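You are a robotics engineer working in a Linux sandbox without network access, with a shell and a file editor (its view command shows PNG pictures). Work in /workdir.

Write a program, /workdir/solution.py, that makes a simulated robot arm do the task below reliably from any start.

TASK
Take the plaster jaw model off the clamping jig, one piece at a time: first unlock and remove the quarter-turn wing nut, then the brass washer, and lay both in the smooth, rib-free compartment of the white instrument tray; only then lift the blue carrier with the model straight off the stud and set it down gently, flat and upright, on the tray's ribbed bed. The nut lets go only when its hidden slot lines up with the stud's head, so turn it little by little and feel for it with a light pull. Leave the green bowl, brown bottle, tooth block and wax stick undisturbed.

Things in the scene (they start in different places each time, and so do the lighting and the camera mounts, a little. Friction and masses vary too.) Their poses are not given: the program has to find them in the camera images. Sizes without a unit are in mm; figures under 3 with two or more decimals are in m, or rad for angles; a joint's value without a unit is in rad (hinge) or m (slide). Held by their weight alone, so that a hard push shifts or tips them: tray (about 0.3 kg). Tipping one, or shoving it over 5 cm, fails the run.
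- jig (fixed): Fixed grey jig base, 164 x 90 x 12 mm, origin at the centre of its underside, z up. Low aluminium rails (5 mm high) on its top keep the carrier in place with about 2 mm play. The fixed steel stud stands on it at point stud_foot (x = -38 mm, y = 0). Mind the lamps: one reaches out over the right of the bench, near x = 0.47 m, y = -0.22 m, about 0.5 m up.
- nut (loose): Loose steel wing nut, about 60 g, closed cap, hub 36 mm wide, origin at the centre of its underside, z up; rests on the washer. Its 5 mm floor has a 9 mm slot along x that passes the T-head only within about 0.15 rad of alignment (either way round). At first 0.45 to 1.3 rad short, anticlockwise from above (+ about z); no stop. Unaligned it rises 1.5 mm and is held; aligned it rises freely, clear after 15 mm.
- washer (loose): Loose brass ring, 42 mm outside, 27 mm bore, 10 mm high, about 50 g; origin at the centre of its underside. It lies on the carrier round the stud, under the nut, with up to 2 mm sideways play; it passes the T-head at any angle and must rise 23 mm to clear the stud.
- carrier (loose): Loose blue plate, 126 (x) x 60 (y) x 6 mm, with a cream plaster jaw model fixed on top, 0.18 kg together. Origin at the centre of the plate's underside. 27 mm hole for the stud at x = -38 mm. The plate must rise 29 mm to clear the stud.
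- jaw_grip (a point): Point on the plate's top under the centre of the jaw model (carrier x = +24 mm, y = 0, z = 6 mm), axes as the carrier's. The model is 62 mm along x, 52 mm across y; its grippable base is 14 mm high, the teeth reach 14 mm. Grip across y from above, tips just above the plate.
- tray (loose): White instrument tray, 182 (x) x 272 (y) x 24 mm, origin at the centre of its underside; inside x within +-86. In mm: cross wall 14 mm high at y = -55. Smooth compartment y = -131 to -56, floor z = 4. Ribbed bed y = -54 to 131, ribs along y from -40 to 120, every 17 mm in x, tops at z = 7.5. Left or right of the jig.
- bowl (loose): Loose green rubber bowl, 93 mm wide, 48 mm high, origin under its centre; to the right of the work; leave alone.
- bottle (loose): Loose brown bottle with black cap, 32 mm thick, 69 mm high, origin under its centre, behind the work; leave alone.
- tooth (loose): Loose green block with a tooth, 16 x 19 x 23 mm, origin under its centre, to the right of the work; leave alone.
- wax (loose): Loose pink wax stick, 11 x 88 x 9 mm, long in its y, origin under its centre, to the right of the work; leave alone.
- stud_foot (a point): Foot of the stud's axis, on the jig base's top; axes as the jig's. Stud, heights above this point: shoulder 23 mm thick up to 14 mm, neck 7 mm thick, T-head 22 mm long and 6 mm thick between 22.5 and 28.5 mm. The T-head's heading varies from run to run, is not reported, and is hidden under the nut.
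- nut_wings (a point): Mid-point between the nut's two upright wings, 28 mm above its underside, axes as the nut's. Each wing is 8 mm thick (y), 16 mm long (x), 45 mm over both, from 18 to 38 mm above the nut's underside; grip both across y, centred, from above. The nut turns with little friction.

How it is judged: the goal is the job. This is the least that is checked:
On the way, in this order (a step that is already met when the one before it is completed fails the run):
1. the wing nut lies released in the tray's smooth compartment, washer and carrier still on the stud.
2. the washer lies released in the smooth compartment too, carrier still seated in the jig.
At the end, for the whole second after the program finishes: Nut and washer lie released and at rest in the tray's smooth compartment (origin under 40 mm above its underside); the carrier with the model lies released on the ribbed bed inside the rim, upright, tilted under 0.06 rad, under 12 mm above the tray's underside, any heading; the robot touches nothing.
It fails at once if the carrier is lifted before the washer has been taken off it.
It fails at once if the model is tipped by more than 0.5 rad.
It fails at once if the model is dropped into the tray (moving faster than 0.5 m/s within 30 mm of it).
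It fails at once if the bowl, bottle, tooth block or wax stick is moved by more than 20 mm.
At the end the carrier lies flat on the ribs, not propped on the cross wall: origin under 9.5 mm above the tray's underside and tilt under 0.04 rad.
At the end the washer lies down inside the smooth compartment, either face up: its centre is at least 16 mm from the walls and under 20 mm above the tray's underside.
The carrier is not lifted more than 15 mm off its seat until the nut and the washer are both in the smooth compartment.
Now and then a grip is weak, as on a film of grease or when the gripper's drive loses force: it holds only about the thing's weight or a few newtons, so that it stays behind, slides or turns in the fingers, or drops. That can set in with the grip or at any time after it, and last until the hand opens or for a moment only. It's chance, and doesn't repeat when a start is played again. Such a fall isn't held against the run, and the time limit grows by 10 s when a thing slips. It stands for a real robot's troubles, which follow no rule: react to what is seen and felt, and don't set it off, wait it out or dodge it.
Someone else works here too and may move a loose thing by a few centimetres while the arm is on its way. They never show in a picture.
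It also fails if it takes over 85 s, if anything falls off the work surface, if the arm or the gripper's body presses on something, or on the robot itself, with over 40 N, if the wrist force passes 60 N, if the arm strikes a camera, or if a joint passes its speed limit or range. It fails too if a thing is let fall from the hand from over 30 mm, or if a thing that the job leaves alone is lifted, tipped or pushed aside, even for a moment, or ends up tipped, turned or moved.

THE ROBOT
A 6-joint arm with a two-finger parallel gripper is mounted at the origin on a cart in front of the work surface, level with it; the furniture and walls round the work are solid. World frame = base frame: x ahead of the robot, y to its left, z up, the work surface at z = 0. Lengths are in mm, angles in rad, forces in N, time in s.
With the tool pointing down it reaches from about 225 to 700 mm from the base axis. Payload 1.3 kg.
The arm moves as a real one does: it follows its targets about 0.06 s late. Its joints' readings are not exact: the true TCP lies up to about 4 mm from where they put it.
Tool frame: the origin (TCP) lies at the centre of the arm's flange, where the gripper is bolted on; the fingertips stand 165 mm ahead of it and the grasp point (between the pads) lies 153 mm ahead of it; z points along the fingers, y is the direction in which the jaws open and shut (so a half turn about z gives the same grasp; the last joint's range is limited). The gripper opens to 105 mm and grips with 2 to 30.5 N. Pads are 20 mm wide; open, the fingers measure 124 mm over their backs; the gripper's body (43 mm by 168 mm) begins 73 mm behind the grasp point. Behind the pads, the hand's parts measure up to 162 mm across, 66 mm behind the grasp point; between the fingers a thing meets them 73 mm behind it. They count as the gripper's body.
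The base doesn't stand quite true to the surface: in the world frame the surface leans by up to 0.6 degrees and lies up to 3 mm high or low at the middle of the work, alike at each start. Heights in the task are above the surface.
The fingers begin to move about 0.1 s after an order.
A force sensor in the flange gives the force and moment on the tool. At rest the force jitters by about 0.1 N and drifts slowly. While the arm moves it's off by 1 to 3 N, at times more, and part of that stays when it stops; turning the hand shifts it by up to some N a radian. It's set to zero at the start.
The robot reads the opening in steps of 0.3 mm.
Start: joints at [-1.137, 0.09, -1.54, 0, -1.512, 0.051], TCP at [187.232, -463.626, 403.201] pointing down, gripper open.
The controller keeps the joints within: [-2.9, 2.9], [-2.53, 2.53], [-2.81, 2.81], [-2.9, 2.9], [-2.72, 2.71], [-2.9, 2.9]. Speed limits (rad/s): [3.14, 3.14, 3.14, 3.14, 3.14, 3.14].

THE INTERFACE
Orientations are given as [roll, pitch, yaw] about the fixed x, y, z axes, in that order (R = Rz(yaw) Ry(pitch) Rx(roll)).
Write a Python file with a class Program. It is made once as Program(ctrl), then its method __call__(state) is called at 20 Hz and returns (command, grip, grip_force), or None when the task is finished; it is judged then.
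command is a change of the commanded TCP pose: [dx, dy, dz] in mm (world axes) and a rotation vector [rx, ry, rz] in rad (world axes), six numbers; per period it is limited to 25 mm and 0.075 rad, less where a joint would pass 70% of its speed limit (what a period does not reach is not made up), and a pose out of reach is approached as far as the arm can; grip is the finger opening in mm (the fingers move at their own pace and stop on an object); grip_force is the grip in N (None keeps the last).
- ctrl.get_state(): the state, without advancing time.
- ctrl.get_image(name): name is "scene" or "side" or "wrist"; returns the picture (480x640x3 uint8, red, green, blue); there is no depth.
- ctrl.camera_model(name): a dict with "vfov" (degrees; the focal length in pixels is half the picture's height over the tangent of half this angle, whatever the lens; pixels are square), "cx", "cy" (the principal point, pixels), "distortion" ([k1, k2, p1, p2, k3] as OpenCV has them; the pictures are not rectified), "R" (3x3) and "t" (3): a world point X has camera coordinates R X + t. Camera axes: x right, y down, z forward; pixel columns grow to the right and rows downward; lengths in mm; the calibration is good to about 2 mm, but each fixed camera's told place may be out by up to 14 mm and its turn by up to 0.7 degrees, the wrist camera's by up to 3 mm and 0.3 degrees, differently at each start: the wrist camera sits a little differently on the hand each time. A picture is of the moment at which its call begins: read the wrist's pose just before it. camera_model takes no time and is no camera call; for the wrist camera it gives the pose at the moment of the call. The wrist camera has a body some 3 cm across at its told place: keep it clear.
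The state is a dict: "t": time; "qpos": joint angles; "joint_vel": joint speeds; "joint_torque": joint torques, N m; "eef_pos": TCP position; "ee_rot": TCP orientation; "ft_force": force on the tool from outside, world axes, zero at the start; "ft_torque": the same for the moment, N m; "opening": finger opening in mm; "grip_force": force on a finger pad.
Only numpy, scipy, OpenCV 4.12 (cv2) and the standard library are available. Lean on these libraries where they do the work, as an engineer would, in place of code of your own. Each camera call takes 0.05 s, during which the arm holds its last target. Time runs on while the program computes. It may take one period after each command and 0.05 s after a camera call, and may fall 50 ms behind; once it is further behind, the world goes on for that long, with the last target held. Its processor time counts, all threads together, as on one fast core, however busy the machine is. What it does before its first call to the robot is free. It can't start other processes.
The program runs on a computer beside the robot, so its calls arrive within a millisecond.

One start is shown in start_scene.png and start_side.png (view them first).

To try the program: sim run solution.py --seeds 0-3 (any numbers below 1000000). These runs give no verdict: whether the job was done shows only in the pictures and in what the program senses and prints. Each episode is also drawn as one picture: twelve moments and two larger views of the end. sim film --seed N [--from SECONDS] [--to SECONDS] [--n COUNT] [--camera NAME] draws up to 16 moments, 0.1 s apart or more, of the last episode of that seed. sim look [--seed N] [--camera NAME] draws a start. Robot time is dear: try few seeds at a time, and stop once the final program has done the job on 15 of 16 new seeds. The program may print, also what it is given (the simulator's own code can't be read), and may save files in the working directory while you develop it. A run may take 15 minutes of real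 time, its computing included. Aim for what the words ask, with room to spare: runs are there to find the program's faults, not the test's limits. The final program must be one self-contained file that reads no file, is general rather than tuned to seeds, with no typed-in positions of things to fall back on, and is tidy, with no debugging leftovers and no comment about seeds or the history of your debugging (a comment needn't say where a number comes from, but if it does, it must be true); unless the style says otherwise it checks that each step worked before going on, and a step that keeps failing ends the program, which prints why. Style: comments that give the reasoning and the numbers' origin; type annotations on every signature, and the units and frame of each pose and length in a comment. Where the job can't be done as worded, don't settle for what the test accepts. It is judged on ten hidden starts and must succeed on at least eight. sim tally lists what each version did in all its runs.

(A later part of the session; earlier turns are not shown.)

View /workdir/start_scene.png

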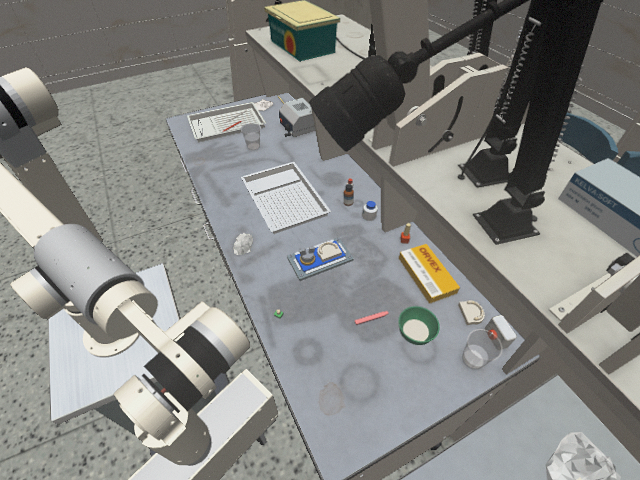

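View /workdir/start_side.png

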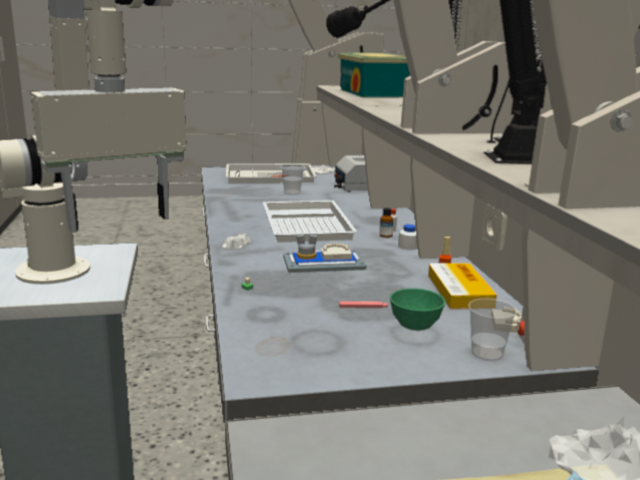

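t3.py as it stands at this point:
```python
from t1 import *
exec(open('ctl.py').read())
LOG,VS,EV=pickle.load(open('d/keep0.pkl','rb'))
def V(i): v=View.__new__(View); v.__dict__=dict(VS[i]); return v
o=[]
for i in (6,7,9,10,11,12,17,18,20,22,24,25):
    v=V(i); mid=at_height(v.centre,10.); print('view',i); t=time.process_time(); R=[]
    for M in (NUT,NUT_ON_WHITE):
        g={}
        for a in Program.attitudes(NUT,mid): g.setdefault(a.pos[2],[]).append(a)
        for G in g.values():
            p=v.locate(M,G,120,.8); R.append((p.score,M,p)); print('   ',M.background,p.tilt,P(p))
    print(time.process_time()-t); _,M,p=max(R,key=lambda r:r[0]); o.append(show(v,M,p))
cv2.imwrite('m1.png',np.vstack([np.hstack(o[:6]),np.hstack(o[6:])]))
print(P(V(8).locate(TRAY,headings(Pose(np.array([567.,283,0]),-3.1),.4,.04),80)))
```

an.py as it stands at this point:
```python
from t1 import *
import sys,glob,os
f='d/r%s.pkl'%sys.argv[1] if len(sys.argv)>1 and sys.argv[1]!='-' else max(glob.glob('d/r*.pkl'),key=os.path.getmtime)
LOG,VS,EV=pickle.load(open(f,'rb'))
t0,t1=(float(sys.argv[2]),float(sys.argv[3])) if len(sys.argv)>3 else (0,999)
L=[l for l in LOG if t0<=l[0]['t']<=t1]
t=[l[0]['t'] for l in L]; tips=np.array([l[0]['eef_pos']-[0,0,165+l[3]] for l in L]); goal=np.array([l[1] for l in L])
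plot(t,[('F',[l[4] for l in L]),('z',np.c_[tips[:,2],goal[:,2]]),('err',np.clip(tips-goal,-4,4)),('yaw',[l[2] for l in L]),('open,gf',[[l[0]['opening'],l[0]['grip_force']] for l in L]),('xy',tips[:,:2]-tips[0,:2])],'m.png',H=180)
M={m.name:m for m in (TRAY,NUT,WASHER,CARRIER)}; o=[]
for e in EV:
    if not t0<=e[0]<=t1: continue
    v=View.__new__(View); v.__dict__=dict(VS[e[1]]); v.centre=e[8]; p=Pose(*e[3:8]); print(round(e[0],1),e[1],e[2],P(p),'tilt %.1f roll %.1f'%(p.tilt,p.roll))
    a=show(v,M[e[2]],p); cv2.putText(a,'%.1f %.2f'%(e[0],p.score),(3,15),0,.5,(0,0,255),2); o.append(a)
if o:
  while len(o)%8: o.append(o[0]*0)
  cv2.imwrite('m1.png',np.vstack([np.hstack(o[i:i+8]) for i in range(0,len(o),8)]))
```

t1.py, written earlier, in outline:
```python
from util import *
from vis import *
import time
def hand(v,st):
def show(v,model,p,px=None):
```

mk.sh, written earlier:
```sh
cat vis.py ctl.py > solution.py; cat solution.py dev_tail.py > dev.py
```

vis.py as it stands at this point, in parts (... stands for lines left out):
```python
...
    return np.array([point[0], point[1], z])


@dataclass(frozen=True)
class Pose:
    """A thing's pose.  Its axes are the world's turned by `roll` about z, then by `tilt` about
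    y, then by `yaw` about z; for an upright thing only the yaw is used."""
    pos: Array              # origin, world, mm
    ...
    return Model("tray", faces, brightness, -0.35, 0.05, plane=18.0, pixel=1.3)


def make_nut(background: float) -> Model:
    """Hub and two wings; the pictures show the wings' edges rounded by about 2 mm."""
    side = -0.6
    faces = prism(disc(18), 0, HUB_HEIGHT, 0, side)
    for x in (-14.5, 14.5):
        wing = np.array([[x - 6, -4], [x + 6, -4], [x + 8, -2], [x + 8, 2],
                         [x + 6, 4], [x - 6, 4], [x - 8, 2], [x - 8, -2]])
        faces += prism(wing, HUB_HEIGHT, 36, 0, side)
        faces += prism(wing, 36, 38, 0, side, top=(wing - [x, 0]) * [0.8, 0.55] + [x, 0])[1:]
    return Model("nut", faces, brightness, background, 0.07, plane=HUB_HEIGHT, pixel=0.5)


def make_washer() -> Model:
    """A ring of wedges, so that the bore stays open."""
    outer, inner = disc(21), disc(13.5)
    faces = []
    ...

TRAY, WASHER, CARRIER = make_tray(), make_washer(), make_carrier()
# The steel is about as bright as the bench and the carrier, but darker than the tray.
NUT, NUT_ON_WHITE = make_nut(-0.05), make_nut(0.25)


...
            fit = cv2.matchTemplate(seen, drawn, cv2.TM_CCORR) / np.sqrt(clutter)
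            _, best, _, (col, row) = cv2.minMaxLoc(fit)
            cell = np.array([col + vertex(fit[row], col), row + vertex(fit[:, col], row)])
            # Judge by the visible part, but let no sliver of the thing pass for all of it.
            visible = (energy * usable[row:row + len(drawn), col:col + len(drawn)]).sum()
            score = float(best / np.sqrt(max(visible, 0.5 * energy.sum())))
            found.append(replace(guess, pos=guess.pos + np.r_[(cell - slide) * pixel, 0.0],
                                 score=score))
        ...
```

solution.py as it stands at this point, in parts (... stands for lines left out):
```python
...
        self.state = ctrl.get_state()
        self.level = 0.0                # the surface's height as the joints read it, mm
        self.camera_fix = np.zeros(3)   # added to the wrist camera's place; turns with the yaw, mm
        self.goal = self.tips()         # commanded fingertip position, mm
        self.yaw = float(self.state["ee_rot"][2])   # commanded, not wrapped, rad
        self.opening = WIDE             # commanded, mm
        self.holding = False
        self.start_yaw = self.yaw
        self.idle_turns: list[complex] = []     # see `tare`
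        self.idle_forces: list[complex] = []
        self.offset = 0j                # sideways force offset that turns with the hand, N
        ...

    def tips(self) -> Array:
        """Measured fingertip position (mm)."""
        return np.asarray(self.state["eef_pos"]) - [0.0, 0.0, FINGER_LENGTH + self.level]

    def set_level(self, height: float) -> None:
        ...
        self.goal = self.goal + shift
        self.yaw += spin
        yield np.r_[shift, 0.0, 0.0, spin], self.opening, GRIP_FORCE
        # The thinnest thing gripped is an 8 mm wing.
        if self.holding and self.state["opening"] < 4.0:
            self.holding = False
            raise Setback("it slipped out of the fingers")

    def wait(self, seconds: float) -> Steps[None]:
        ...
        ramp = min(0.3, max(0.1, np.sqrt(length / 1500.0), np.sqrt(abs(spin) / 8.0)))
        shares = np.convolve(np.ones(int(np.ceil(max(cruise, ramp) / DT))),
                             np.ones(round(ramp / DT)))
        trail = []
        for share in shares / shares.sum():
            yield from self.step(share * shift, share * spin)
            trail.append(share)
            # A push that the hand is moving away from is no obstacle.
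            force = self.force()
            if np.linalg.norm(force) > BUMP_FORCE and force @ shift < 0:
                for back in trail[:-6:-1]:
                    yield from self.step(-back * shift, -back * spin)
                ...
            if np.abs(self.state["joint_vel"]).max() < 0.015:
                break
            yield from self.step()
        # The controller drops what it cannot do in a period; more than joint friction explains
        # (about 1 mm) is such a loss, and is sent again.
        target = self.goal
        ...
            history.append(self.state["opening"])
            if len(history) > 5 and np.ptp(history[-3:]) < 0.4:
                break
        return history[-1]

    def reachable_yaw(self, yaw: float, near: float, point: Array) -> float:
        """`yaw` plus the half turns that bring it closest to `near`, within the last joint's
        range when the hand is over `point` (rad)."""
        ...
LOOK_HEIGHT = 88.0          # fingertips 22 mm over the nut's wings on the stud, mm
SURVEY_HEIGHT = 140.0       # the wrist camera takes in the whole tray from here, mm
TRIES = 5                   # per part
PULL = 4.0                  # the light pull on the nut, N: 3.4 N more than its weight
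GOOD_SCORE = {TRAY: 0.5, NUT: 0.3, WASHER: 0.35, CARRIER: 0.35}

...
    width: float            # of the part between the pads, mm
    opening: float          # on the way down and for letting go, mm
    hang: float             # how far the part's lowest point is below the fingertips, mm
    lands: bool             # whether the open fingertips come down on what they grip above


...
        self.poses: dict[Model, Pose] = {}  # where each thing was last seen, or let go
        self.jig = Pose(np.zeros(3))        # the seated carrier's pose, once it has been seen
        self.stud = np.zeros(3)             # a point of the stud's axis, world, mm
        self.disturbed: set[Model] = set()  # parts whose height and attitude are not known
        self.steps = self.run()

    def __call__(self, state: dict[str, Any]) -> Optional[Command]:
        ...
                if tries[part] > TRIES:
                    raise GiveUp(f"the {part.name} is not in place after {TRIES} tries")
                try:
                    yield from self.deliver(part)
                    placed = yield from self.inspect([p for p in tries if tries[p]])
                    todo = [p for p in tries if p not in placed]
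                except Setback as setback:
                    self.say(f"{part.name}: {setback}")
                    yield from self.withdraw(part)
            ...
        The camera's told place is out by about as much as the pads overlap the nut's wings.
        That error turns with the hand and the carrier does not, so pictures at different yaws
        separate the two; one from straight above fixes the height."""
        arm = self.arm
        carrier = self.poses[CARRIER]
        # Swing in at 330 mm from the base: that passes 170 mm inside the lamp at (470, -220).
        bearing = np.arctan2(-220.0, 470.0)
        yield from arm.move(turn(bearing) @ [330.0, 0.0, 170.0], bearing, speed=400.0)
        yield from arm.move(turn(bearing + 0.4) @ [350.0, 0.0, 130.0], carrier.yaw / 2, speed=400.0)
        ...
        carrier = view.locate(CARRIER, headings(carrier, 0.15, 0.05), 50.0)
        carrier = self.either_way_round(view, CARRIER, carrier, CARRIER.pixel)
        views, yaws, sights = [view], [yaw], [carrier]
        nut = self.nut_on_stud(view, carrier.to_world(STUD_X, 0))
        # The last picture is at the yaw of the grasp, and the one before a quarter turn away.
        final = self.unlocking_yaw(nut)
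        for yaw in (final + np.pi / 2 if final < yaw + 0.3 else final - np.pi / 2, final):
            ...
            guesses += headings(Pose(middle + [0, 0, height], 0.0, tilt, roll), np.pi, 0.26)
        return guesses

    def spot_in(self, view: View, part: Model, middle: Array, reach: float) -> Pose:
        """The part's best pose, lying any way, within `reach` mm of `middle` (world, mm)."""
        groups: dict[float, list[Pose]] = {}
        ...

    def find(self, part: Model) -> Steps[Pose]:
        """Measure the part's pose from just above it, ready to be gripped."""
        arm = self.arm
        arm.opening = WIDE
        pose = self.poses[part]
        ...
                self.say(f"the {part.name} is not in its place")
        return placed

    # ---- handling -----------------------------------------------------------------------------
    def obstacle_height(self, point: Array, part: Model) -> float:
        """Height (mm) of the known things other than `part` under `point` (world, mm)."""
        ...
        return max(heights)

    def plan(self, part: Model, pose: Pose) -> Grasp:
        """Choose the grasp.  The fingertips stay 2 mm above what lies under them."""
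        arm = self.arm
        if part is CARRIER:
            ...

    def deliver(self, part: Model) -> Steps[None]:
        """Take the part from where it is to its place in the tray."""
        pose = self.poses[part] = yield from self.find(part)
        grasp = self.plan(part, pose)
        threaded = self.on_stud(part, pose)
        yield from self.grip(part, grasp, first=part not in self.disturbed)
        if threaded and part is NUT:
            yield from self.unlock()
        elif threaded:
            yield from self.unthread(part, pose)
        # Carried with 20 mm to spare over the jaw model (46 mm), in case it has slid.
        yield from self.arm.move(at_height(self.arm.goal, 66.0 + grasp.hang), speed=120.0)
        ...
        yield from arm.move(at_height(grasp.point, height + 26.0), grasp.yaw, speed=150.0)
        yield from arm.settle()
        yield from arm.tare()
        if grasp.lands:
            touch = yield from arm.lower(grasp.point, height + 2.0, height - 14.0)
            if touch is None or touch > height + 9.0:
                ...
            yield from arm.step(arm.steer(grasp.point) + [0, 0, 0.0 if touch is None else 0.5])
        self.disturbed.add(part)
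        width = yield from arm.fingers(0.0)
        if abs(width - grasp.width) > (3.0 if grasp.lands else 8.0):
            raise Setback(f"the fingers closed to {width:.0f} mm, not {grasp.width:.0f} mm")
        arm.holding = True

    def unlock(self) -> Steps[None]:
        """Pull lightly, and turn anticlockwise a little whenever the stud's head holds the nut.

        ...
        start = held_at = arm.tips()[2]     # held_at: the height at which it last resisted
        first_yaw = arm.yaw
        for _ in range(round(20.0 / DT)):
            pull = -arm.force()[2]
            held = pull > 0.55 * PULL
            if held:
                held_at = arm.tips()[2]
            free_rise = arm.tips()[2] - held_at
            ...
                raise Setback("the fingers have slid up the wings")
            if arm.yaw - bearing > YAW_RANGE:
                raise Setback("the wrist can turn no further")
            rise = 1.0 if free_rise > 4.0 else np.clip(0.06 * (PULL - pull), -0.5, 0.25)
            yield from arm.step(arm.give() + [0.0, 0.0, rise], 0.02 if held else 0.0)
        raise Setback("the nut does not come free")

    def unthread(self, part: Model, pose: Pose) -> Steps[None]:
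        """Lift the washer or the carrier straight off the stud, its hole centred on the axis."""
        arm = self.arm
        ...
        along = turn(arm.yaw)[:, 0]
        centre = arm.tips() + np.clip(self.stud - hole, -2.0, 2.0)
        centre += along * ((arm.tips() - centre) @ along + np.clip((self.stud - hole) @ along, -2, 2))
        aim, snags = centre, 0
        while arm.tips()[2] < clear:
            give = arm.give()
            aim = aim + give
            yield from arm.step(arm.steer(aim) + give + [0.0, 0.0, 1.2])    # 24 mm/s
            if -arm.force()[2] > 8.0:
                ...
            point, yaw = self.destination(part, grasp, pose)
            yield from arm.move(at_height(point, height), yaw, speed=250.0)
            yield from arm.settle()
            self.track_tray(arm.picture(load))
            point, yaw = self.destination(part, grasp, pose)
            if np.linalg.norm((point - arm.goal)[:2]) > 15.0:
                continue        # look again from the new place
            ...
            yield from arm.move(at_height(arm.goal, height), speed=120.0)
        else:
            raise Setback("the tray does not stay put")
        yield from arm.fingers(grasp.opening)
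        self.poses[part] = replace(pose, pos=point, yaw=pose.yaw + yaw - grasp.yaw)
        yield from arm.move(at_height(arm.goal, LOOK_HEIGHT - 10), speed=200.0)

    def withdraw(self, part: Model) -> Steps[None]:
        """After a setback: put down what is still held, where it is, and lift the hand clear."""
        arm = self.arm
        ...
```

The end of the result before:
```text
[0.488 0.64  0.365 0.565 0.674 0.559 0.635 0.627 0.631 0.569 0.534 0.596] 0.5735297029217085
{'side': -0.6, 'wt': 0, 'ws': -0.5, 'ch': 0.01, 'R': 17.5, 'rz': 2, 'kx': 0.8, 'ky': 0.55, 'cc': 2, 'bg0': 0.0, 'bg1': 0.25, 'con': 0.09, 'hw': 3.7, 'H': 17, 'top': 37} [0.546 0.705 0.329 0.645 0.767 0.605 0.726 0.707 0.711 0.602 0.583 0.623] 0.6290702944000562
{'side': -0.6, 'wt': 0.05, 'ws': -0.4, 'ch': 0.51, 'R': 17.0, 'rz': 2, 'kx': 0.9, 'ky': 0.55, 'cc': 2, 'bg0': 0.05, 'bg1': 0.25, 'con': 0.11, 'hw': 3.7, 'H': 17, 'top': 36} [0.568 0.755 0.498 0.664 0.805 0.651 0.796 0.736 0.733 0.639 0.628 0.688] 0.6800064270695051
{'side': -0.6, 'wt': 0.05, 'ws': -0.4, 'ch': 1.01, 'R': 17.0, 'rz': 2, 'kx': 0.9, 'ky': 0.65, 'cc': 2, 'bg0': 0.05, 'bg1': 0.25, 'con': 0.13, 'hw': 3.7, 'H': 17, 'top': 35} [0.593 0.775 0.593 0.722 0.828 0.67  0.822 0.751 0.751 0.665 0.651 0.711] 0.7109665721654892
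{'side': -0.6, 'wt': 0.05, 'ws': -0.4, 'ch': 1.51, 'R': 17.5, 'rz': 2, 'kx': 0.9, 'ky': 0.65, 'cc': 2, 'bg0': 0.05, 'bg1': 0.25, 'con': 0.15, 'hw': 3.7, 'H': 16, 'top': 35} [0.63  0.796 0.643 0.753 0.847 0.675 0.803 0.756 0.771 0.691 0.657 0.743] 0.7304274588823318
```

```bash
cd /workdir; python3 - <<'E'
s=open('vis.py').read()
a=s.index('def make_nut'); b=s.index('def make_washer')
s=s[:a]+'''def make_nut(background: float) -> Model:
    """Hub and two wings.  Their edges are rounded, so the drawing is up to 2 mm smaller than the
    nominal sizes; those sizes and the tones were fitted to wrist pictures."""
    faces = prism(disc(17.6), 0, 16, 0, -0.6)[:-1]
    faces += prism(disc(17.6), 16, 17.2, 0, -0.6, top=disc(16.4))[1:]
    wing = np.array([[-6, -3.7], [6, -3.7], [8, -1.7], [8, 1.7],
                     [6, 3.7], [-6, 3.7], [-8, 1.7], [-8, -1.7]])
    for middle in ([-14.5, 0], [14.5, 0]):
        faces += prism(wing + middle, 17.2, 34, 0, -0.42)[:-1]
        faces += prism(wing + middle, 34, 36, 0, -0.42, top=wing * [0.9, 0.65] + middle)[1:]
    return Model("nut", faces, brightness, background, 0.14, plane=HUB_HEIGHT, pixel=0.6)


'''+s[b:]
s=s.replace("make_nut(-0.05), make_nut(0.25)","make_nut(0.0), make_nut(0.25)")
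s=s.replace('''            score = float(best / np.sqrt(max(visible, 0.5 * energy.sum())))''','''            least = 0.35 if model is TRAY else 0.9
            score = float(best / np.sqrt(max(visible, least * energy.sum())))''')
s=s.replace("# Judge by the visible part, but let no sliver of the thing pass for all of it.","# The tray is larger than a close view, so it is judged by the part that is visible.")
open('vis.py','w').write(s)

s=open('ctl.py').read()
def rep(a,b):
    global s
    assert s.count(a)==1,(s.count(a),a); s=s.replace(a,b)
def between(a,b,new):
    global s
    i=s.index(a); j=s.index(b,i) if b else len(s); s=s[:i]+new+s[j:]
rep('''        return np.asarray(self.state["eef_pos"]) - [0.0, 0.0, FINGER_LENGTH + self.level]''',
'''        fingers = Rotation.from_euler("xyz", self.state["ee_rot"]).apply([0, 0, FINGER_LENGTH])
        return self.state["eef_pos"] + fingers - [0.0, 0.0, self.level]''')
rep('''        self.goal = self.tips()         # commanded fingertip position, mm
''','''        # Commanded fingertip position, mm.
        self.goal = np.asarray(self.state["eef_pos"]) - [0.0, 0.0, FINGER_LENGTH]
''')
rep('''        self.holding = False
        self.start_yaw''','''        self.holding = False
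        self.weak_for = 0               # periods for which the pads have pressed too lightly
        self.start_yaw''')
rep('''        # The thinnest thing''','''        self.weak_for = self.weak_for + 1 if self.state["grip_force"] < GRIP_FORCE / 2 else 0
        # The thinnest thing''')
rep('''        trail = []
''','''        # Until the first tare the offset that turns with the hand is unknown, so allow for it.
        limit = BUMP_FORCE if self.idle_turns else 2.5 * BUMP_FORCE
        trail = []
''')
rep("np.linalg.norm(force) > BUMP_FORCE","np.linalg.norm(force) > limit")
between("        # The controller drops what","    def give(",'''        # The controller drops what it cannot do in a period.  Joint friction explains up to
        # about 6 mm and fades by itself; more is such a loss, and is sent again.
        target = self.goal
        if np.linalg.norm(target - self.tips()) > 10.0:
            self.goal = self.tips()
            self.yaw += wrap(self.state["ee_rot"][2] - self.yaw)
            yield from self.move(target, speed=100.0)
            yield from self.wait(0.2)

    def steer(self, point: Array) -> Array:
        """A small level step (mm) that works off the error to `point` left by joint friction.
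        Less than 0.3 mm is left alone, or the target would run away from a sticking joint."""
        error = at_height(point - self.tips(), 0.0)
        return np.sign(error) * np.clip(0.2 * (np.abs(error) - 0.3), 0.0, 0.3)

''')
rep('''    def reachable_yaw(''','''    def check_grip(self) -> None:
        """Do not pull on a part with fingers that are felt to have lost their force."""
        if self.weak_for >= 4:
            raise Setback(f"the pads press with only {self.state['grip_force']:.0f} N")

    def reachable_yaw(''')
rep('''        return history[-1]
''','''        self.weak_for = 0
        return history[-1]
''')
between("PULL = 4.0","\n\n@dataclass",'''PULL = 5.0                  # the light pull on the nut, N; a free nut reads up to 2 N
LAMP = np.array([470.0, -220.0])    # world x and y of the lamp that hangs 500 mm up, mm
# Least score that counts as seen; the thing itself scores 0.55 to 0.9.
GOOD_SCORE = {TRAY: 0.5, NUT: 0.45, WASHER: 0.45, CARRIER: 0.4}
''')
rep("    lands: bool             # whether the open fingertips come down on what they grip above","    by_wings: bool = False  # the nut's wings, with the fingertips over its hub")
s=s.replace("grasp.lands","grasp.by_wings")
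rep("        self.disturbed: set[Model] = set()  # parts whose height and attitude are not known\n","""        self.astray: set[Model] = set()     # parts that are not known to be on their seat
        self.grasp: Optional[Grasp] = None  # the one in use
""")
rep('''                    yield from self.deliver(part)
                    placed = yield from self.inspect([p for p in tries if tries[p]])
                    todo = [p for p in tries if p not in placed]
''','''                    self.poses[part] = yield from self.find(part)
                    if self.in_place(part):     # it may have fallen where it belongs
                        todo.remove(part)
                        continue
                    yield from self.deliver(part)
                    placed = yield from self.inspect([p for p in tries if tries[p]])
                    todo = [p for p in tries if p not in placed]
''')
rep("bearing = np.arctan2(-220.0, 470.0)","bearing = np.arctan2(LAMP[1], LAMP[0])")
rep("that passes 170 mm inside the lamp at (470, -220).","that passes about 170 mm inside the lamp.")
rep("        nut = self.nut_on_stud(view, carrier.to_world(STUD_X, 0))\n","        nut = self.nut_on_stud(view, carrier.to_world(STUD_X, 0))\n")
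between("    def spot_in(","    # ---- handling",'''    def spot(self, view: View, part: Model, middle: Array, reach: float) -> tuple[Pose, Model]:
        """The part's best pose, lying any way, within `reach` mm of `middle` (world, mm), and
        the drawing that fitted."""
        groups: dict[float, list[Pose]] = {}
        for guess in self.attitudes(part, middle):
            groups.setdefault(guess.pos[2], []).append(guess)
        found = [(view.locate(model, group, reach, 0.8), model) for group in groups.values()
                 for model in ([NUT, NUT_ON_WHITE] if part is NUT else [part])]
        return max(found, key=lambda item: item[0].score)

    def look_down_on(self, point: Array, height: float, yaw: float) -> Steps[View]:
        """A picture with the camera nearly over `point` (world, mm), fingertips at `height`."""
        tips = at_height(point, height) - 0.8 * self.arm.camera_offset(yaw)
        # Keep the wrist low near the lamp, and the hand low near the shelf behind the bench,
        # whose edge the fixed cameras put at x = 715 mm, z = 280 mm.
        if np.linalg.norm(tips[:2] - LAMP) < 170.0 or tips[0] > 600.0:
            tips[2] = LOOK_HEIGHT
        return (yield from self.look(tips, yaw))

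    def find(self, part: Model) -> Steps[Pose]:
        """Measure the part's pose, ending just above it."""
        arm = self.arm
        arm.opening = WIDE
        if part not in self.astray:
            seat = self.poses[part]
            grasp = self.plan(part, seat)
            view = yield from self.look(at_height(grasp.point, LOOK_HEIGHT), grasp.yaw)
            pose = (self.nut_on_stud(view, self.stud) if part is NUT
                    else view.locate(part, [seat], 8.0))
            if pose.score >= GOOD_SCORE[part] and np.linalg.norm(pose.pos - seat.pos) < 4.5:
                return pose
            self.astray.add(part)
        for middle in self.search_points(part):
            yaw = float(np.clip(arm.yaw, -0.8, 0.8))
            wide = yield from self.look_down_on(middle, SURVEY_HEIGHT, yaw)
            pose, _ = self.spot(wide, part, at_height(middle, CARRIER_SEAT), 120.0)
            if pose.score < 0.8 * GOOD_SCORE[part]:
                continue
            # Its height is not known.  Two close views, one steep and one slanted, give it.
            middle = at_height(pose.to_world(0, 0, part.plane), CARRIER_SEAT)
            steep = yield from self.look_down_on(middle, LOOK_HEIGHT, yaw)
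            slanted = yield from self.look(at_height(middle, LOOK_HEIGHT), yaw)
            pose, model = self.spot(slanted, part, middle, 30.0)
            lift = np.array([0.0, 0.0, part.plane])
            for _ in range(3):
                sights = [view.locate(model, [pose], 14.0) for view in (steep, slanted)]
                point = triangulate([steep, slanted], [s.pos + lift for s in sights])
                pose = replace(sights[1], pos=point - lift)
            if pose.score >= GOOD_SCORE[part] and -10.0 < pose.pos[2] < 60.0:
                return pose
        raise GiveUp(f"the {part.name} is nowhere to be seen")

    def search_points(self, part: Model) -> Generator[Array, None, None]:
        """Where to look for a lost part (world, mm), the likeliest place first."""
        yield self.poses[part].pos
        if part is not NUT:     # the grey nut is too small and plain for the scene camera
            seen = self.scene(part, CARRIER_SEAT)
            if seen.score >= GOOD_SCORE[part] and 300.0 < seen.pos[0] < 680.0:
                yield seen.pos
        tray = self.poses[TRAY].pos
        yield from ((self.stud + tray) / 2, tray, self.stud)

    def track_tray(self, load: Optional[Array] = None) -> Steps[View]:
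        """Update the tray's pose with the wrist camera, for someone may have moved it.  If too
        little of it shows from here, go and look from higher up."""
        for _ in range(2):
            tray = self.poses[TRAY]
            view = self.arm.picture(load)
            pose = view.locate(TRAY, headings(tray, 0.35, 0.05), 80.0)
            if pose.score >= GOOD_SCORE[TRAY]:
                self.poses[TRAY] = pose
                return view
            yield from self.look_down_on(tray.pos, SURVEY_HEIGHT, self.arm.yaw)
        raise GiveUp("the tray is not to be seen")

    def in_place(self, part: Model) -> bool:
        """Whether the part, as last seen, lies where the task wants it."""
        tray, pose = self.poses[TRAY], self.poses[part]
        if part is CARRIER:
            # Clear of the bed's walls (x +-86, y -54 to 131), or it may be propped on one.
            corners = np.array([tray.to_local(pose.to_world(*c)) for c in box(-63, 63, -30, 30)])
            return bool((np.abs(corners[:, :2] - [0, 38.5]) < [86, 91]).all())
        # Lying against a wall, its middle is a radius from it; 3 mm are allowed for the camera.
        x, y, _ = tray.to_local(pose.to_world(0, 0, 9))
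        margin = 15.0 if part is NUT else 18.0
        return abs(x) < 86 - margin and abs(y - SMOOTH_Y) < 37.5 - margin

    def inspect(self, parts: list[Model]) -> Steps[list[Model]]:
        """Look at the tray from above; return those of `parts` that lie in their places."""
        arm = self.arm
        tray = self.poses[TRAY]
        arm.opening = WIDE
        yield from self.look_down_on(tray.to_world(0, -30 if CARRIER in parts else -70),
                                     SURVEY_HEIGHT - 20, arm.reachable_yaw(tray.yaw, 0.0, tray.pos))
        view = yield from self.track_tray()
        tray = self.poses[TRAY]
        placed = []
        for part in parts:
            middle = Pose(tray.to_world(0, SMOOTH_Y, TRAY_FLOOR))
            if part is CARRIER:
                middle = Pose(tray.to_world(0, BED_Y, RIB_TOP), self.poses[part].yaw)
                pose = view.locate(part, headings(middle, 0.4, 0.1), 60.0)
            elif part is NUT:
                pose = view.locate(NUT_ON_WHITE, headings(middle, np.pi / 2, 0.26), 75.0, 0.8)
                if pose.score < GOOD_SCORE[part]:
                    pose, _ = self.spot(view, part, middle.pos, 75.0)
            else:
                pose = view.locate(part, [middle], 75.0)
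            if pose.score >= GOOD_SCORE[part]:
                self.poses[part] = pose
            if pose.score >= GOOD_SCORE[part] and self.in_place(part):
                placed.append(part)
            else:
                self.say(f"the {part.name} is not in its place")
        return placed

''')
between('        """Choose the grasp.',"    def unlock(",'''        """Choose the grasp.  The fingertips stay 2 or 3 mm above what lies under them."""
        arm = self.arm
        if part is CARRIER:
            point = pose.to_world(MODEL_X, 0, 9)
            return Grasp(point, arm.reachable_yaw(pose.yaw, 0.0, point), 52.0, 68.0, 9.0)
        if part is NUT and pose.tilt == 0:
            # Open by 24 mm the fingertips pass the wings and land on the 36 mm hub.
            return Grasp(pose.to_world(0, 0, HUB_HEIGHT + 1), self.unlocking_yaw(pose),
                         8.0, 24.0, HUB_HEIGHT + 1, by_wings=True)
        if part is NUT:
            # On its side: across the hub (36 mm) or the wings' ends (45 mm), whichever is met.
            point = at_height(pose.to_world(0, 0, 11), pose.pos[2] - 15.0 - 11.0 * (pose.tilt > 2) + 4.0 * (pose.tilt > 2))
            return Grasp(point, arm.reachable_yaw(pose.yaw, 0.0, point), 40.0, 58.0, 3.0)
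        point = pose.to_world(0, 0, 2)

        def cost(yaw: float) -> float:
            """Highest thing in the fingers' way (mm), then the turn from the carrier's axis."""
            feet = [point + turn(yaw) @ [x, y, 0] for x in (-11, 0, 11)
                    for y in (-37, -29, -23, 23, 29, 37)]
            return (max(pose.pos[2], *(self.obstacle_height(foot, part) for foot in feet))
                    + abs(yaw - self.jig.yaw))

        yaw = min((self.jig.yaw + k * np.pi / 12 for k in range(-6, 6)), key=cost)
        return Grasp(point, arm.reachable_yaw(yaw, 0.0, point), 42.0, 54.0, 2.0)

    def deliver(self, part: Model) -> Steps[None]:
        """Take the part from where it was just found to its place in the tray."""
        pose = self.poses[part]
        grasp = self.grasp = self.plan(part, pose)
        try:
            yield from self.grip(part, grasp)
        except Setback:
            self.astray.add(part)       # it does not lie as was thought
            raise
        if self.on_stud(part, pose):
            yield from (self.unlock() if part is NUT else self.unthread(part, pose, grasp))
        else:
            yield from self.arm.wait(0.2)
            self.arm.check_grip()
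        # A little over the tallest things on the way, the jaw model (46 mm) and the nut in the
        # tray (42 mm): should the part drop, it does not fall far.
        height = max(60.0 if part is CARRIER else 54.0, pose.pos[2] + 20.0) + grasp.hang
        yield from self.arm.move(at_height(self.arm.goal, height), speed=100.0)
        yield from self.set_down(part, grasp, pose)

    def grip(self, part: Model, grasp: Grasp) -> Steps[None]:
        """Come down round the part and close on it."""
        arm = self.arm
        height = grasp.point[2]
        seated = part not in self.astray
        arm.opening = grasp.opening
        if abs(grasp.yaw - arm.yaw) > 0.1 or np.linalg.norm((grasp.point - arm.goal)[:2]) > 5:
            yield from arm.move(at_height(grasp.point, arm.goal[2]), grasp.yaw)
        # Stop over the part's top (wings, ring or teeth) and feel the rest of the way.
        yield from arm.move(at_height(grasp.point, height + 27.0), grasp.yaw, speed=150.0)
        yield from arm.settle()
        yield from arm.tare()
        if grasp.by_wings:
            touch = yield from arm.lower(grasp.point, height + 1.0, height - 14.0)
            if touch is None or touch > height + 9.0:
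                raise Setback("the fingertips did not land on the hub")
            if seated:
                arm.set_level(NUT_SEAT + HUB_HEIGHT)
        else:
            # Off its seat a small part's height is less sure, so go on until its support is felt.
            further = 0.0 if seated or part is CARRIER else 7.0
            touch = yield from arm.lower(grasp.point, height - 2.0, height - further)
            if touch is not None and touch > height + 7.0:
                raise Setback("the fingertips came down on something")
        for _ in range(3):
            yield from arm.step(arm.steer(grasp.point) + [0, 0, 0.0 if touch is None else 0.8])
        width = yield from arm.fingers(0.0)
        if abs(width - grasp.width) > (7.0 if self.poses[part].tilt else 3.5):
            raise Setback(f"the fingers closed to {width:.0f} mm, not {grasp.width:.0f} mm")
        arm.holding = True

''')
rep('''            point = at_height(pose.to_world(0, 0, 11), pose.pos[2] - 15.0 - 11.0 * (pose.tilt > 2) + 4.0 * (pose.tilt > 2))
''','''            support = min(pose.to_world(*rim, HUB_HEIGHT)[2] for rim in disc(18))
            point = at_height(pose.to_world(0, 0, 11), support + 3.0)
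''')
rep('''            pull = -arm.force()[2]
            held = pull > 0.55 * PULL
''','''            arm.check_grip()
            pull = -arm.force()[2]
            held = pull > 0.6 * PULL
''')
rep("rise = 1.0 if free_rise > 4.0 else np.clip(0.06 * (PULL - pull), -0.5, 0.25)","""# 20 mm/s once it is plainly free; until then the rise regulates the pull.
            rise = 1.0 if free_rise > 3.0 else np.clip(0.08 * (PULL - pull), -0.5, 0.3)""")
between("    def unthread(","        aim, snags",'''    def unthread(self, part: Model, pose: Pose, grasp: Grasp) -> Steps[None]:
        """Lift the washer or the carrier straight off the stud, its hole centred on the axis."""
        arm = self.arm
        clear = arm.tips()[2] + (23.0 if part is WASHER else 29.0) + 3.0
        hole = pose.to_world(STUD_X if part is CARRIER else 0.0, 0.0)
        centre = grasp.point + np.clip(self.stud - hole, -2.0, 2.0)     # the play is 2 mm
        yield from arm.wait(0.15)
''')
rep('''            give = arm.give()
            aim''','''            arm.check_grip()
            give = arm.give()
            aim''')
rep('''            self.track_tray(arm.picture(load))
''','''            yield from self.track_tray(load)
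''')
rep('''        yield from arm.fingers(grasp.opening)
        self.poses[part] = replace(pose, pos=point, yaw=pose.yaw + yaw - grasp.yaw)
''','''        yield from arm.fingers(grasp.opening)
        self.grasp = None
        self.astray.add(part)
        self.poses[part] = replace(pose, pos=point, yaw=pose.yaw + yaw - grasp.yaw)
''')
between("        arm = self.arm\n        if part in self.disturbed and",None,'''        arm, grasp = self.arm, self.grasp
        self.grasp = None
        if grasp is not None:
            if np.linalg.norm((arm.tips() - grasp.point)[:2]) > 10.0:
                self.astray.add(part)
                self.poses[part] = replace(self.poses[part], pos=arm.tips())
            if arm.holding:
                try:
                    yield from arm.lower(arm.tips(), grasp.point[2], -5.0)
                except Setback:
                    pass        # it has fallen out meanwhile
            yield from arm.fingers(grasp.opening)
        yield from arm.move(at_height(arm.goal, max(arm.goal[2], LOOK_HEIGHT)), speed=150.0)
''')
open('ctl.py','w').write(s)
E
python3 t3.py | awk '/view/{printf "\n%s: ",$0} / s /{printf "%s ",$NF}'; echo; python3 t1.py | grep '|'; sh mk.sh; sim run dev.py --seeds 1; python3 an.py
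```

```text

view 6: 0.59 0.30 0.32 0.25 0.42 0.35 
view 7: 0.21 0.53 0.46 0.25 0.41 0.34 
view 9: 0.35 0.28 0.28 0.62 0.38 0.30 
view 10: 0.22 0.27 0.40 0.74 0.31 0.33 
view 11: 0.24 0.29 0.41 0.22 0.33 0.36 
view 12: 0.20 0.21 0.25 0.16 0.28 0.27 
view 17: 0.67 0.23 0.40 0.66 0.24 0.29 
view 18: 0.49 0.26 0.38 0.73 0.25 0.34 
view 20: 0.35 0.27 0.29 0.51 0.38 0.29 
view 22: 0.07 0.29 0.23 0.11 0.23 0.24 
view 24: 0.71 0.28 0.41 0.47 0.34 0.40 
view 25: 0.72 0.25 0.39 0.71 0.24 0.34 0.67 
[551.789 -45.53   12.   ] yaw -0.273 s 0.70 | [515.199 -35.274  28.   ] [514.257 -35.096  28.   ] yaw -0.450 s 0.71 0.102 0.033
[551.878 -45.778  12.   ] yaw -0.272 s 0.69 | [515.271 -35.582  28.   ] [514.431 -35.429  28.   ] yaw -0.442 s 0.74 0.105 0.034
[552.188 -43.643  12.   ] yaw -0.275 s 0.73 | [515.617 -33.319  28.   ] [514.878 -32.805  28.   ] yaw -0.483 s 0.73 0.099 0.026
[553.23  -47.636  12.   ] yaw -0.272 s 0.70 | [516.631 -37.413  28.   ] [516.408 -37.578  28.   ] yaw -0.454 s 0.67 0.109 0.063
[555.57  -47.757  12.   ] yaw -0.272 s 0.68 | [518.963 -37.561  28.   ] [518.626 -37.406  28.   ] yaw -0.495 s 0.65 0.106 0.028
[538.509 256.016  12.   ] yaw 0.286 s 0.70 | [502.05  245.305  28.   ] [501.912 245.396  28.   ] yaw -0.451 s 0.64 0.031 0.035
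[538.649 255.988  12.   ] yaw 0.286 s 0.70 | [502.194 245.263  28.   ] [501.826 245.584  28.   ] yaw -0.427 s 0.65 0.032 0.041
[540.518 256.738  12.   ] yaw 0.283 s 0.71 | [504.027 246.136  28.   ] [504.296 246.221  28.   ] yaw -0.454 s 0.71 0.092 0.072
[537.661 254.012  12.   ] yaw 0.286 s 0.66 | [501.203 243.297  28.   ] [501.393 243.075  28.   ] yaw -0.456 s 0.65 0.092 0.034
[538.314 251.949  12.   ] yaw 0.285 s 0.62 | [501.844 241.274  28.   ] [502.177 241.175  28.   ] yaw -0.498 s 0.60 0.031 0.026
seed 1: ran (27.52 s, 0.72 s of it while the program computed)
  peaks (forces smoothed over 0.04 s; joint_speed as a share of its limit): {'wrist_N': 5.95, 'joint_speed': 0.44}
  printed:
    [ 11.7 s] the nut came up after a turn of 0.30 rad
    [ 26.1 s] stopping: the washer is nowhere to be seen
    log 14447053 fix [ 1.6 -2.3 -0.9] level -2.1 stud [504.1 243.3]
    tray [550. -25.] -3.15 {'nut': ([-39.3, -85.5], 0.77), 'washer': ([46.5, -268.4], 0.0), 'carrier': ([10.4, -279.3], 0.62)}
seed 1 drawn, picture: /workdir/pics/film_5_1.png
1 run
0.0 0 carrier [547.804 255.761  12.   ] yaw 0.288 s 0.57 tilt 0.0 roll 0.0
0.0 1 tray [556.475 -25.657   0.   ] yaw -3.158 s 0.86 tilt 0.0 roll 0.0
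3.7 2 carrier [537.828 256.134  12.   ] yaw 0.286 s 0.62 tilt 0.0 roll 0.0
3.7 2 nut [501.571 245.863  28.   ] yaw -0.473 s 0.49 tilt 0.0 roll 0.0
5.0 3 carrier [537.763 253.21   12.   ] yaw 0.285 s 0.64 tilt 0.0 roll 0.0
6.8 4 carrier [539.791 256.573  12.   ] yaw 0.286 s 0.70 tilt 0.0 roll 0.0
6.8 3 nut [504.325 243.029  28.   ] yaw -0.505 s 0.55 tilt 0.0 roll 0.0
6.8 4 nut [503.862 243.476  28.   ] yaw -0.465 s 0.71 tilt 0.0 roll 0.0
7.1 5 nut [503.911 243.395  28.   ] yaw -0.463 s 0.71 tilt 0.0 roll 0.0
13.1 6 tray [550.445 -26.049   0.   ] yaw -3.145 s 0.74 tilt 0.0 roll 0.0
16.5 7 tray [549.63  -25.356   0.   ] yaw -3.145 s 0.88 tilt 0.0 roll 0.0
16.5 7 nut [589.261  60.035   4.   ] yaw 0.010 s 0.77 tilt 0.0 roll 0.0
18.0 8 washer [501.119 240.776  18.   ] yaw 0.000 s 0.29 tilt 0.0 roll 0.0
18.7 9 washer [504.395 242.941  12.   ] yaw 0.000 s 0.41 tilt 0.0 roll 0.0
19.8 10 washer [504.049 242.83   12.   ] yaw 0.000 s 0.40 tilt 0.0 roll 0.0
19.8 11 washer [504.427 243.097  12.   ] yaw 0.000 s 0.32 tilt 0.0 roll 0.0
19.8 10 washer [504.258 242.591  12.   ] yaw 0.000 s 0.35 tilt 0.0 roll 0.0
19.8 11 washer [504.66  243.438  13.474] yaw 0.000 s 0.29 tilt 0.0 roll 0.0
19.8 10 washer [504.833 242.893  13.474] yaw 0.000 s 0.32 tilt 0.0 roll 0.0
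19.8 11 washer [504.785 243.681  14.001] yaw 0.000 s 0.28 tilt 0.0 roll 0.0
19.8 10 washer [505.027 242.992  14.001] yaw 0.000 s 0.32 tilt 0.0 roll 0.0
19.8 12 washer [512.766 252.07   12.   ] yaw 0.000 s 0.58 tilt 0.0 roll 0.0
20.4 13 washer [504.34  243.142  12.   ] yaw 0.000 s 0.40 tilt 0.0 roll 0.0
21.6 14 washer [504.051 242.826  12.   ] yaw 0.000 s 0.40 tilt 0.0 roll 0.0
21.6 15 washer [504.443 243.017  12.   ] yaw 0.000 s 0.32 tilt 0.0 roll 0.0
21.6 14 washer [504.08  242.639  12.   ] yaw 0.000 s 0.34 tilt 0.0 roll 0.0
21.6 15 washer [504.697 243.221  13.792] yaw 0.000 s 0.29 tilt 0.0 roll 0.0
21.6 14 washer [504.757 243.009  13.792] yaw 0.000 s 0.32 tilt 0.0 roll 0.0
21.6 15 washer [504.847 242.921  14.012] yaw 0.000 s 0.28 tilt 0.0 roll 0.0
21.6 14 washer [504.827 243.06   14.012] yaw 0.000 s 0.32 tilt 0.0 roll 0.0
22.6 16 washer [520.122 221.268  12.   ] yaw 0.000 s 0.07 tilt 0.0 roll 0.0
23.6 17 washer [ 422.43  -152.556   12.   ] yaw 0.000 s 0.00 tilt 0.0 roll 0.0
25.0 18 washer [504.363 242.939  12.   ] yaw 0.000 s 0.40 tilt 0.0 roll 0.0
26.1 19 washer [504.026 242.836  12.   ] yaw 0.000 s 0.40 tilt 0.0 roll 0.0
26.1 20 washer [504.428 243.008  12.   ] yaw 0.000 s 0.32 tilt 0.0 roll 0.0
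26.1 19 washer [504.233 242.612  12.   ] yaw 0.000 s 0.34 tilt 0.0 roll 0.0
26.1 20 washer [504.583 243.232  13.362] yaw 0.000 s 0.30 tilt 0.0 roll 0.0
26.1 19 washer [504.559 242.906  13.362] yaw 0.000 s 0.33 tilt 0.0 roll 0.0
26.1 20 washer [504.848 242.919  14.065] yaw 0.000 s 0.28 tilt 0.0 roll 0.0
26.1 19 washer [504.823 243.088  14.065] yaw 0.000 s 0.32 tilt 0.0 roll 0.0
```

View /workdir/m1.png

```bash
cd /workdir; cp d/r14447053.pkl d/keep1.pkl; python3 -c "
from t1 import *
for f,i,p in (('d/keep1.pkl',8,(504.,243,28)),('d/keep1.pkl',9,(504.,243,28)),('d/keep0.pkl',11,(517.5,-35,28))):
  LOG,VS,EV=pickle.load(open(f,'rb'))
  v=View.__new__(View); v.__dict__=dict(VS[i])
  rgb,u=v.flatten(np.array(p),32,1.)
  print(rgb[32,34::2].round().astype(int).tolist()); print(rgb[34::2,32].round().astype(int).tolist())
"
```

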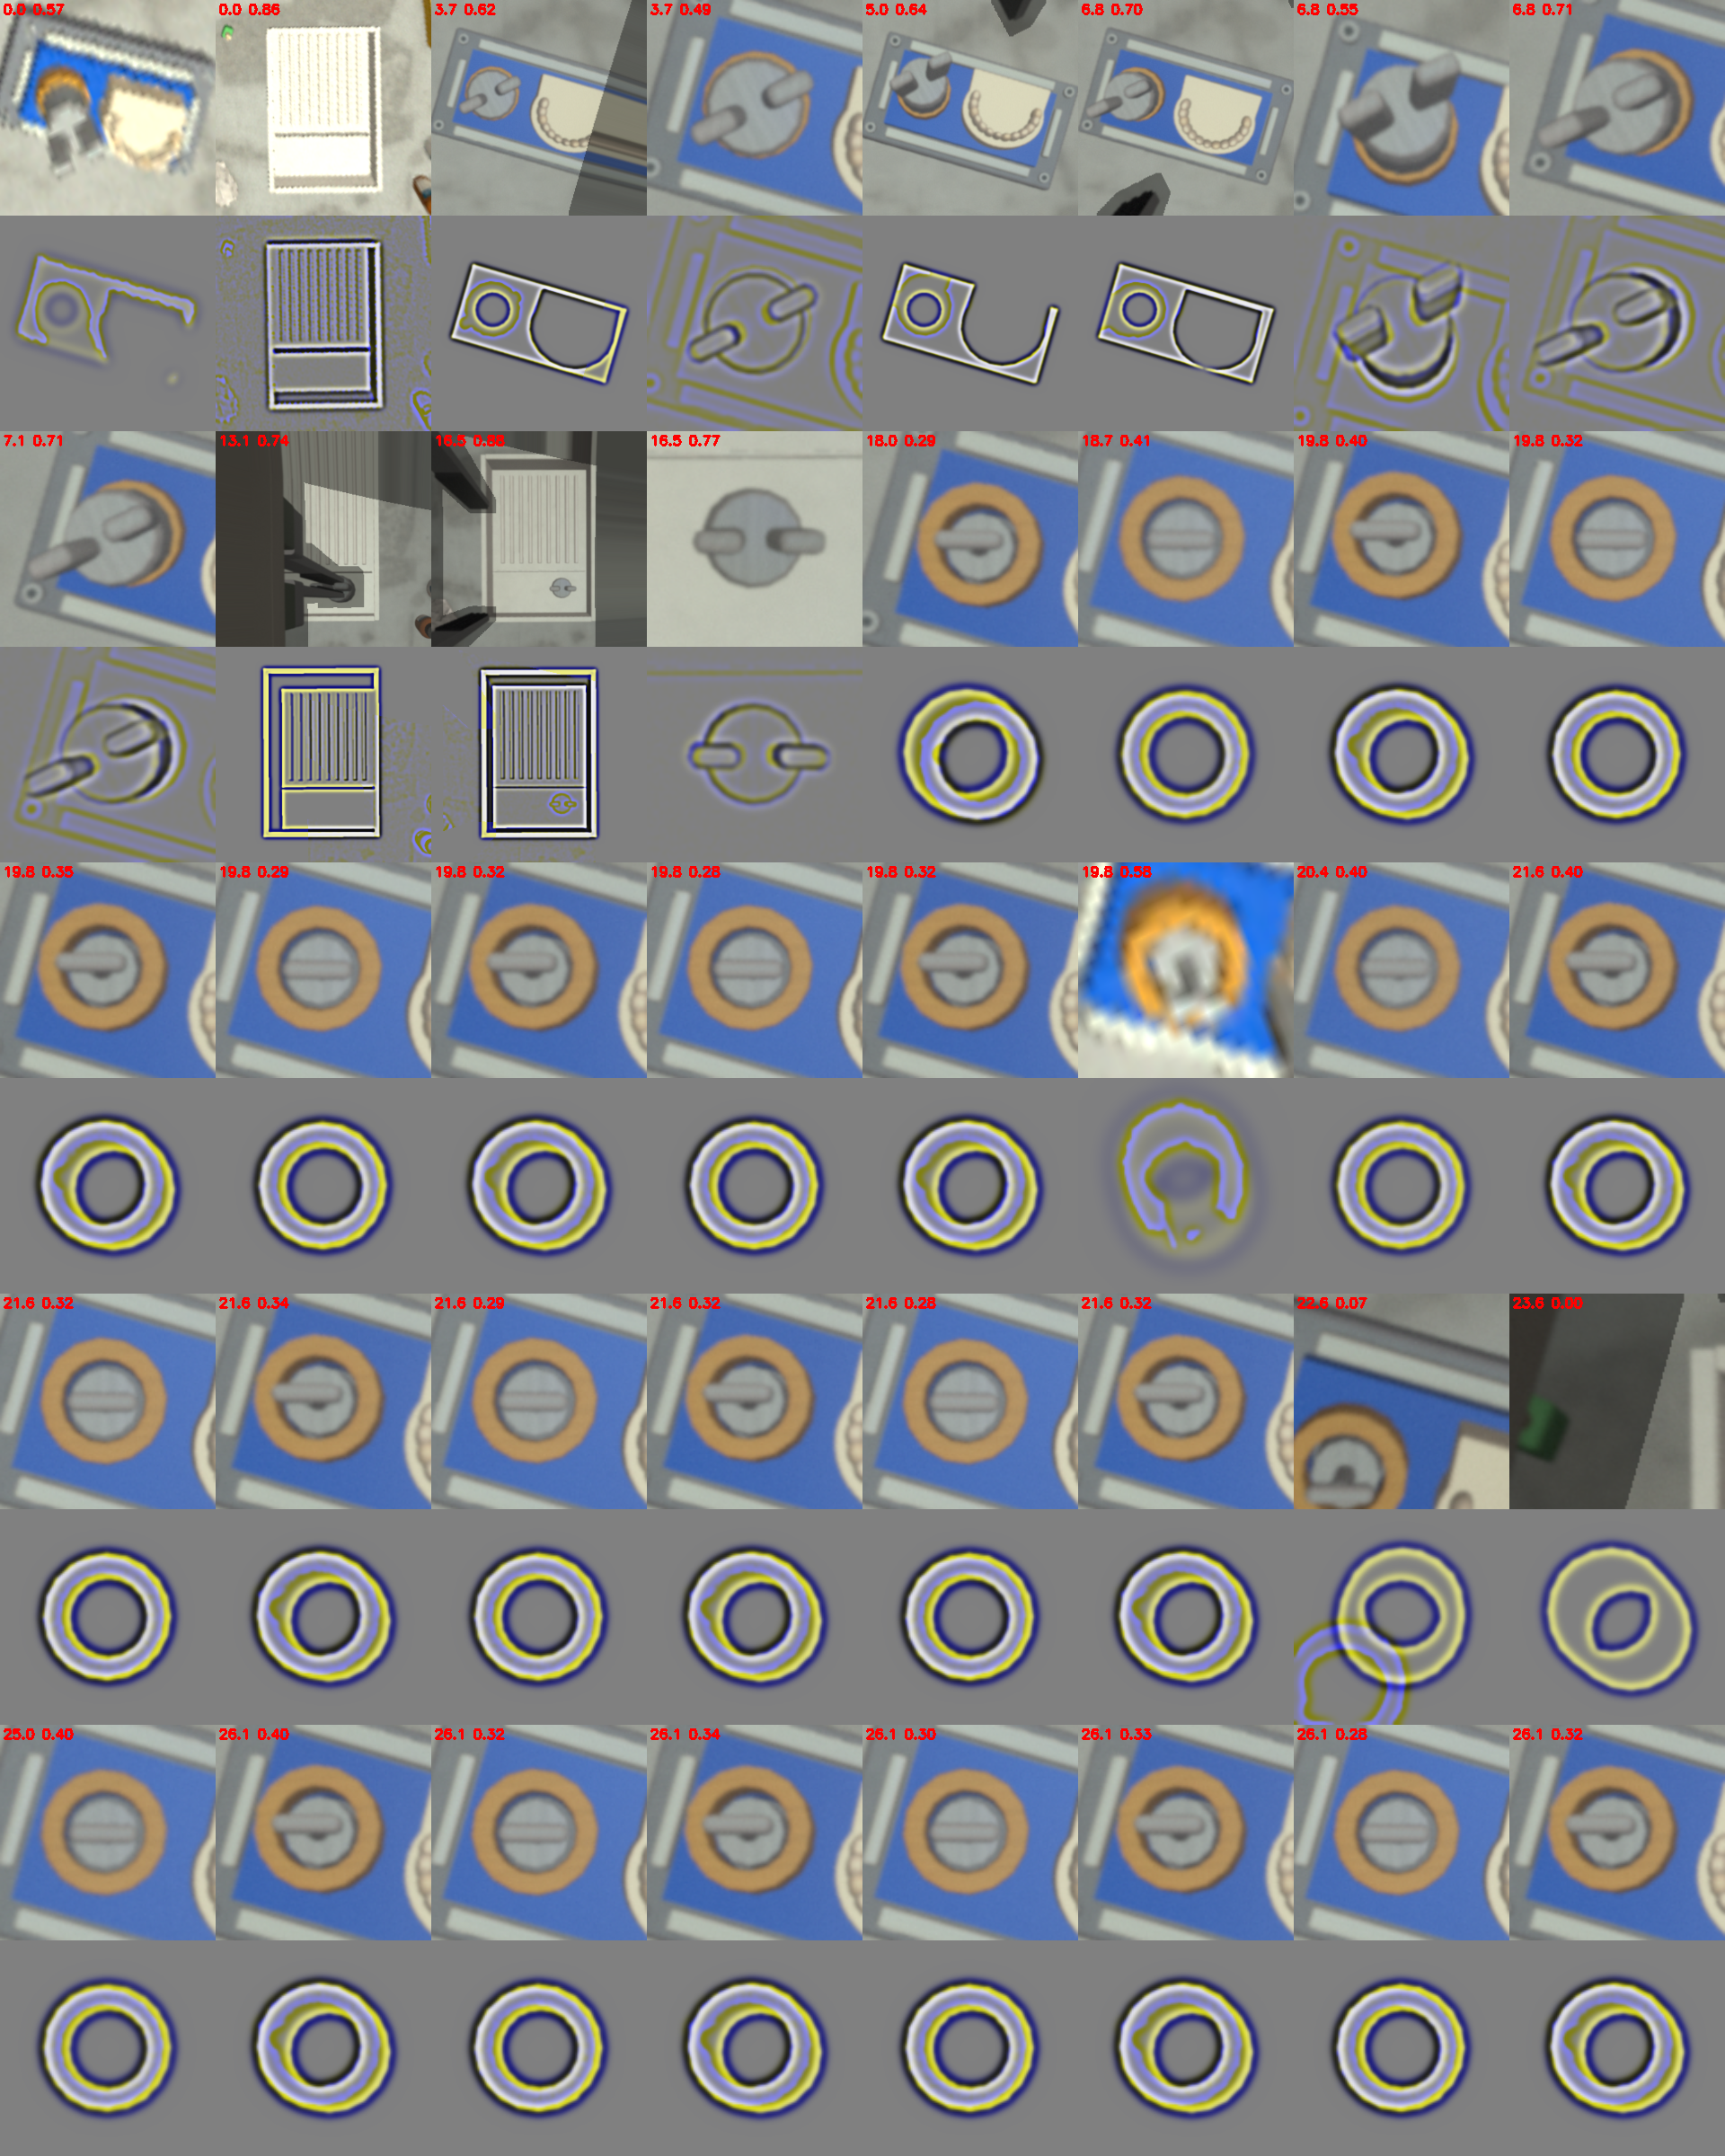

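```text
[[109, 108, 106], [110, 109, 106], [108, 108, 104], [100, 101, 99], [118, 124, 121], [102, 104, 103], [101, 87, 72], [138, 110, 73], [139, 114, 76], [131, 107, 72], [84, 76, 79], [62, 85, 136], [61, 86, 139], [62, 86, 139], [63, 87, 139], [63, 87, 139]]
[[74, 73, 72], [95, 98, 95], [121, 125, 122], [121, 126, 122], [120, 125, 121], [93, 94, 92], [125, 103, 71], [139, 112, 71], [140, 112, 71], [107, 88, 74], [53, 80, 133], [50, 79, 136], [51, 80, 136], [51, 80, 137], [59, 83, 131], [95, 99, 101]]
[[119, 123, 121], [118, 122, 121], [120, 123, 122], [119, 121, 120], [103, 105, 104], [96, 97, 95], [133, 107, 74], [138, 113, 76], [138, 113, 79], [98, 96, 111], [65, 91, 145], [65, 91, 144], [64, 91, 145], [66, 91, 146], [66, 92, 145], [67, 91, 140]]
[[112, 111, 109], [107, 111, 110], [122, 128, 127], [122, 128, 127], [122, 128, 127], [101, 102, 103], [121, 101, 74], [141, 115, 78], [140, 114, 76], [119, 99, 84], [62, 87, 140], [59, 86, 142], [59, 86, 142], [61, 88, 143], [67, 90, 135], [102, 106, 107]]
[[63, 63, 65], [60, 63, 63], [82, 82, 84], [85, 86, 88], [84, 85, 86], [98, 99, 101], [58, 64, 84], [91, 77, 51], [127, 105, 62], [126, 104, 62], [114, 96, 62], [41, 59, 103], [33, 59, 112], [29, 56, 110], [32, 57, 111], [38, 60, 106]]
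[[67, 68, 69], [86, 87, 89], [108, 109, 110], [111, 111, 113], [111, 112, 114], [107, 108, 110], [95, 87, 70], [127, 105, 62], [133, 110, 65], [130, 108, 63], [83, 69, 41], [71, 60, 41], [43, 58, 100], [31, 59, 112], [33, 61, 115], [32, 58, 113]]
```

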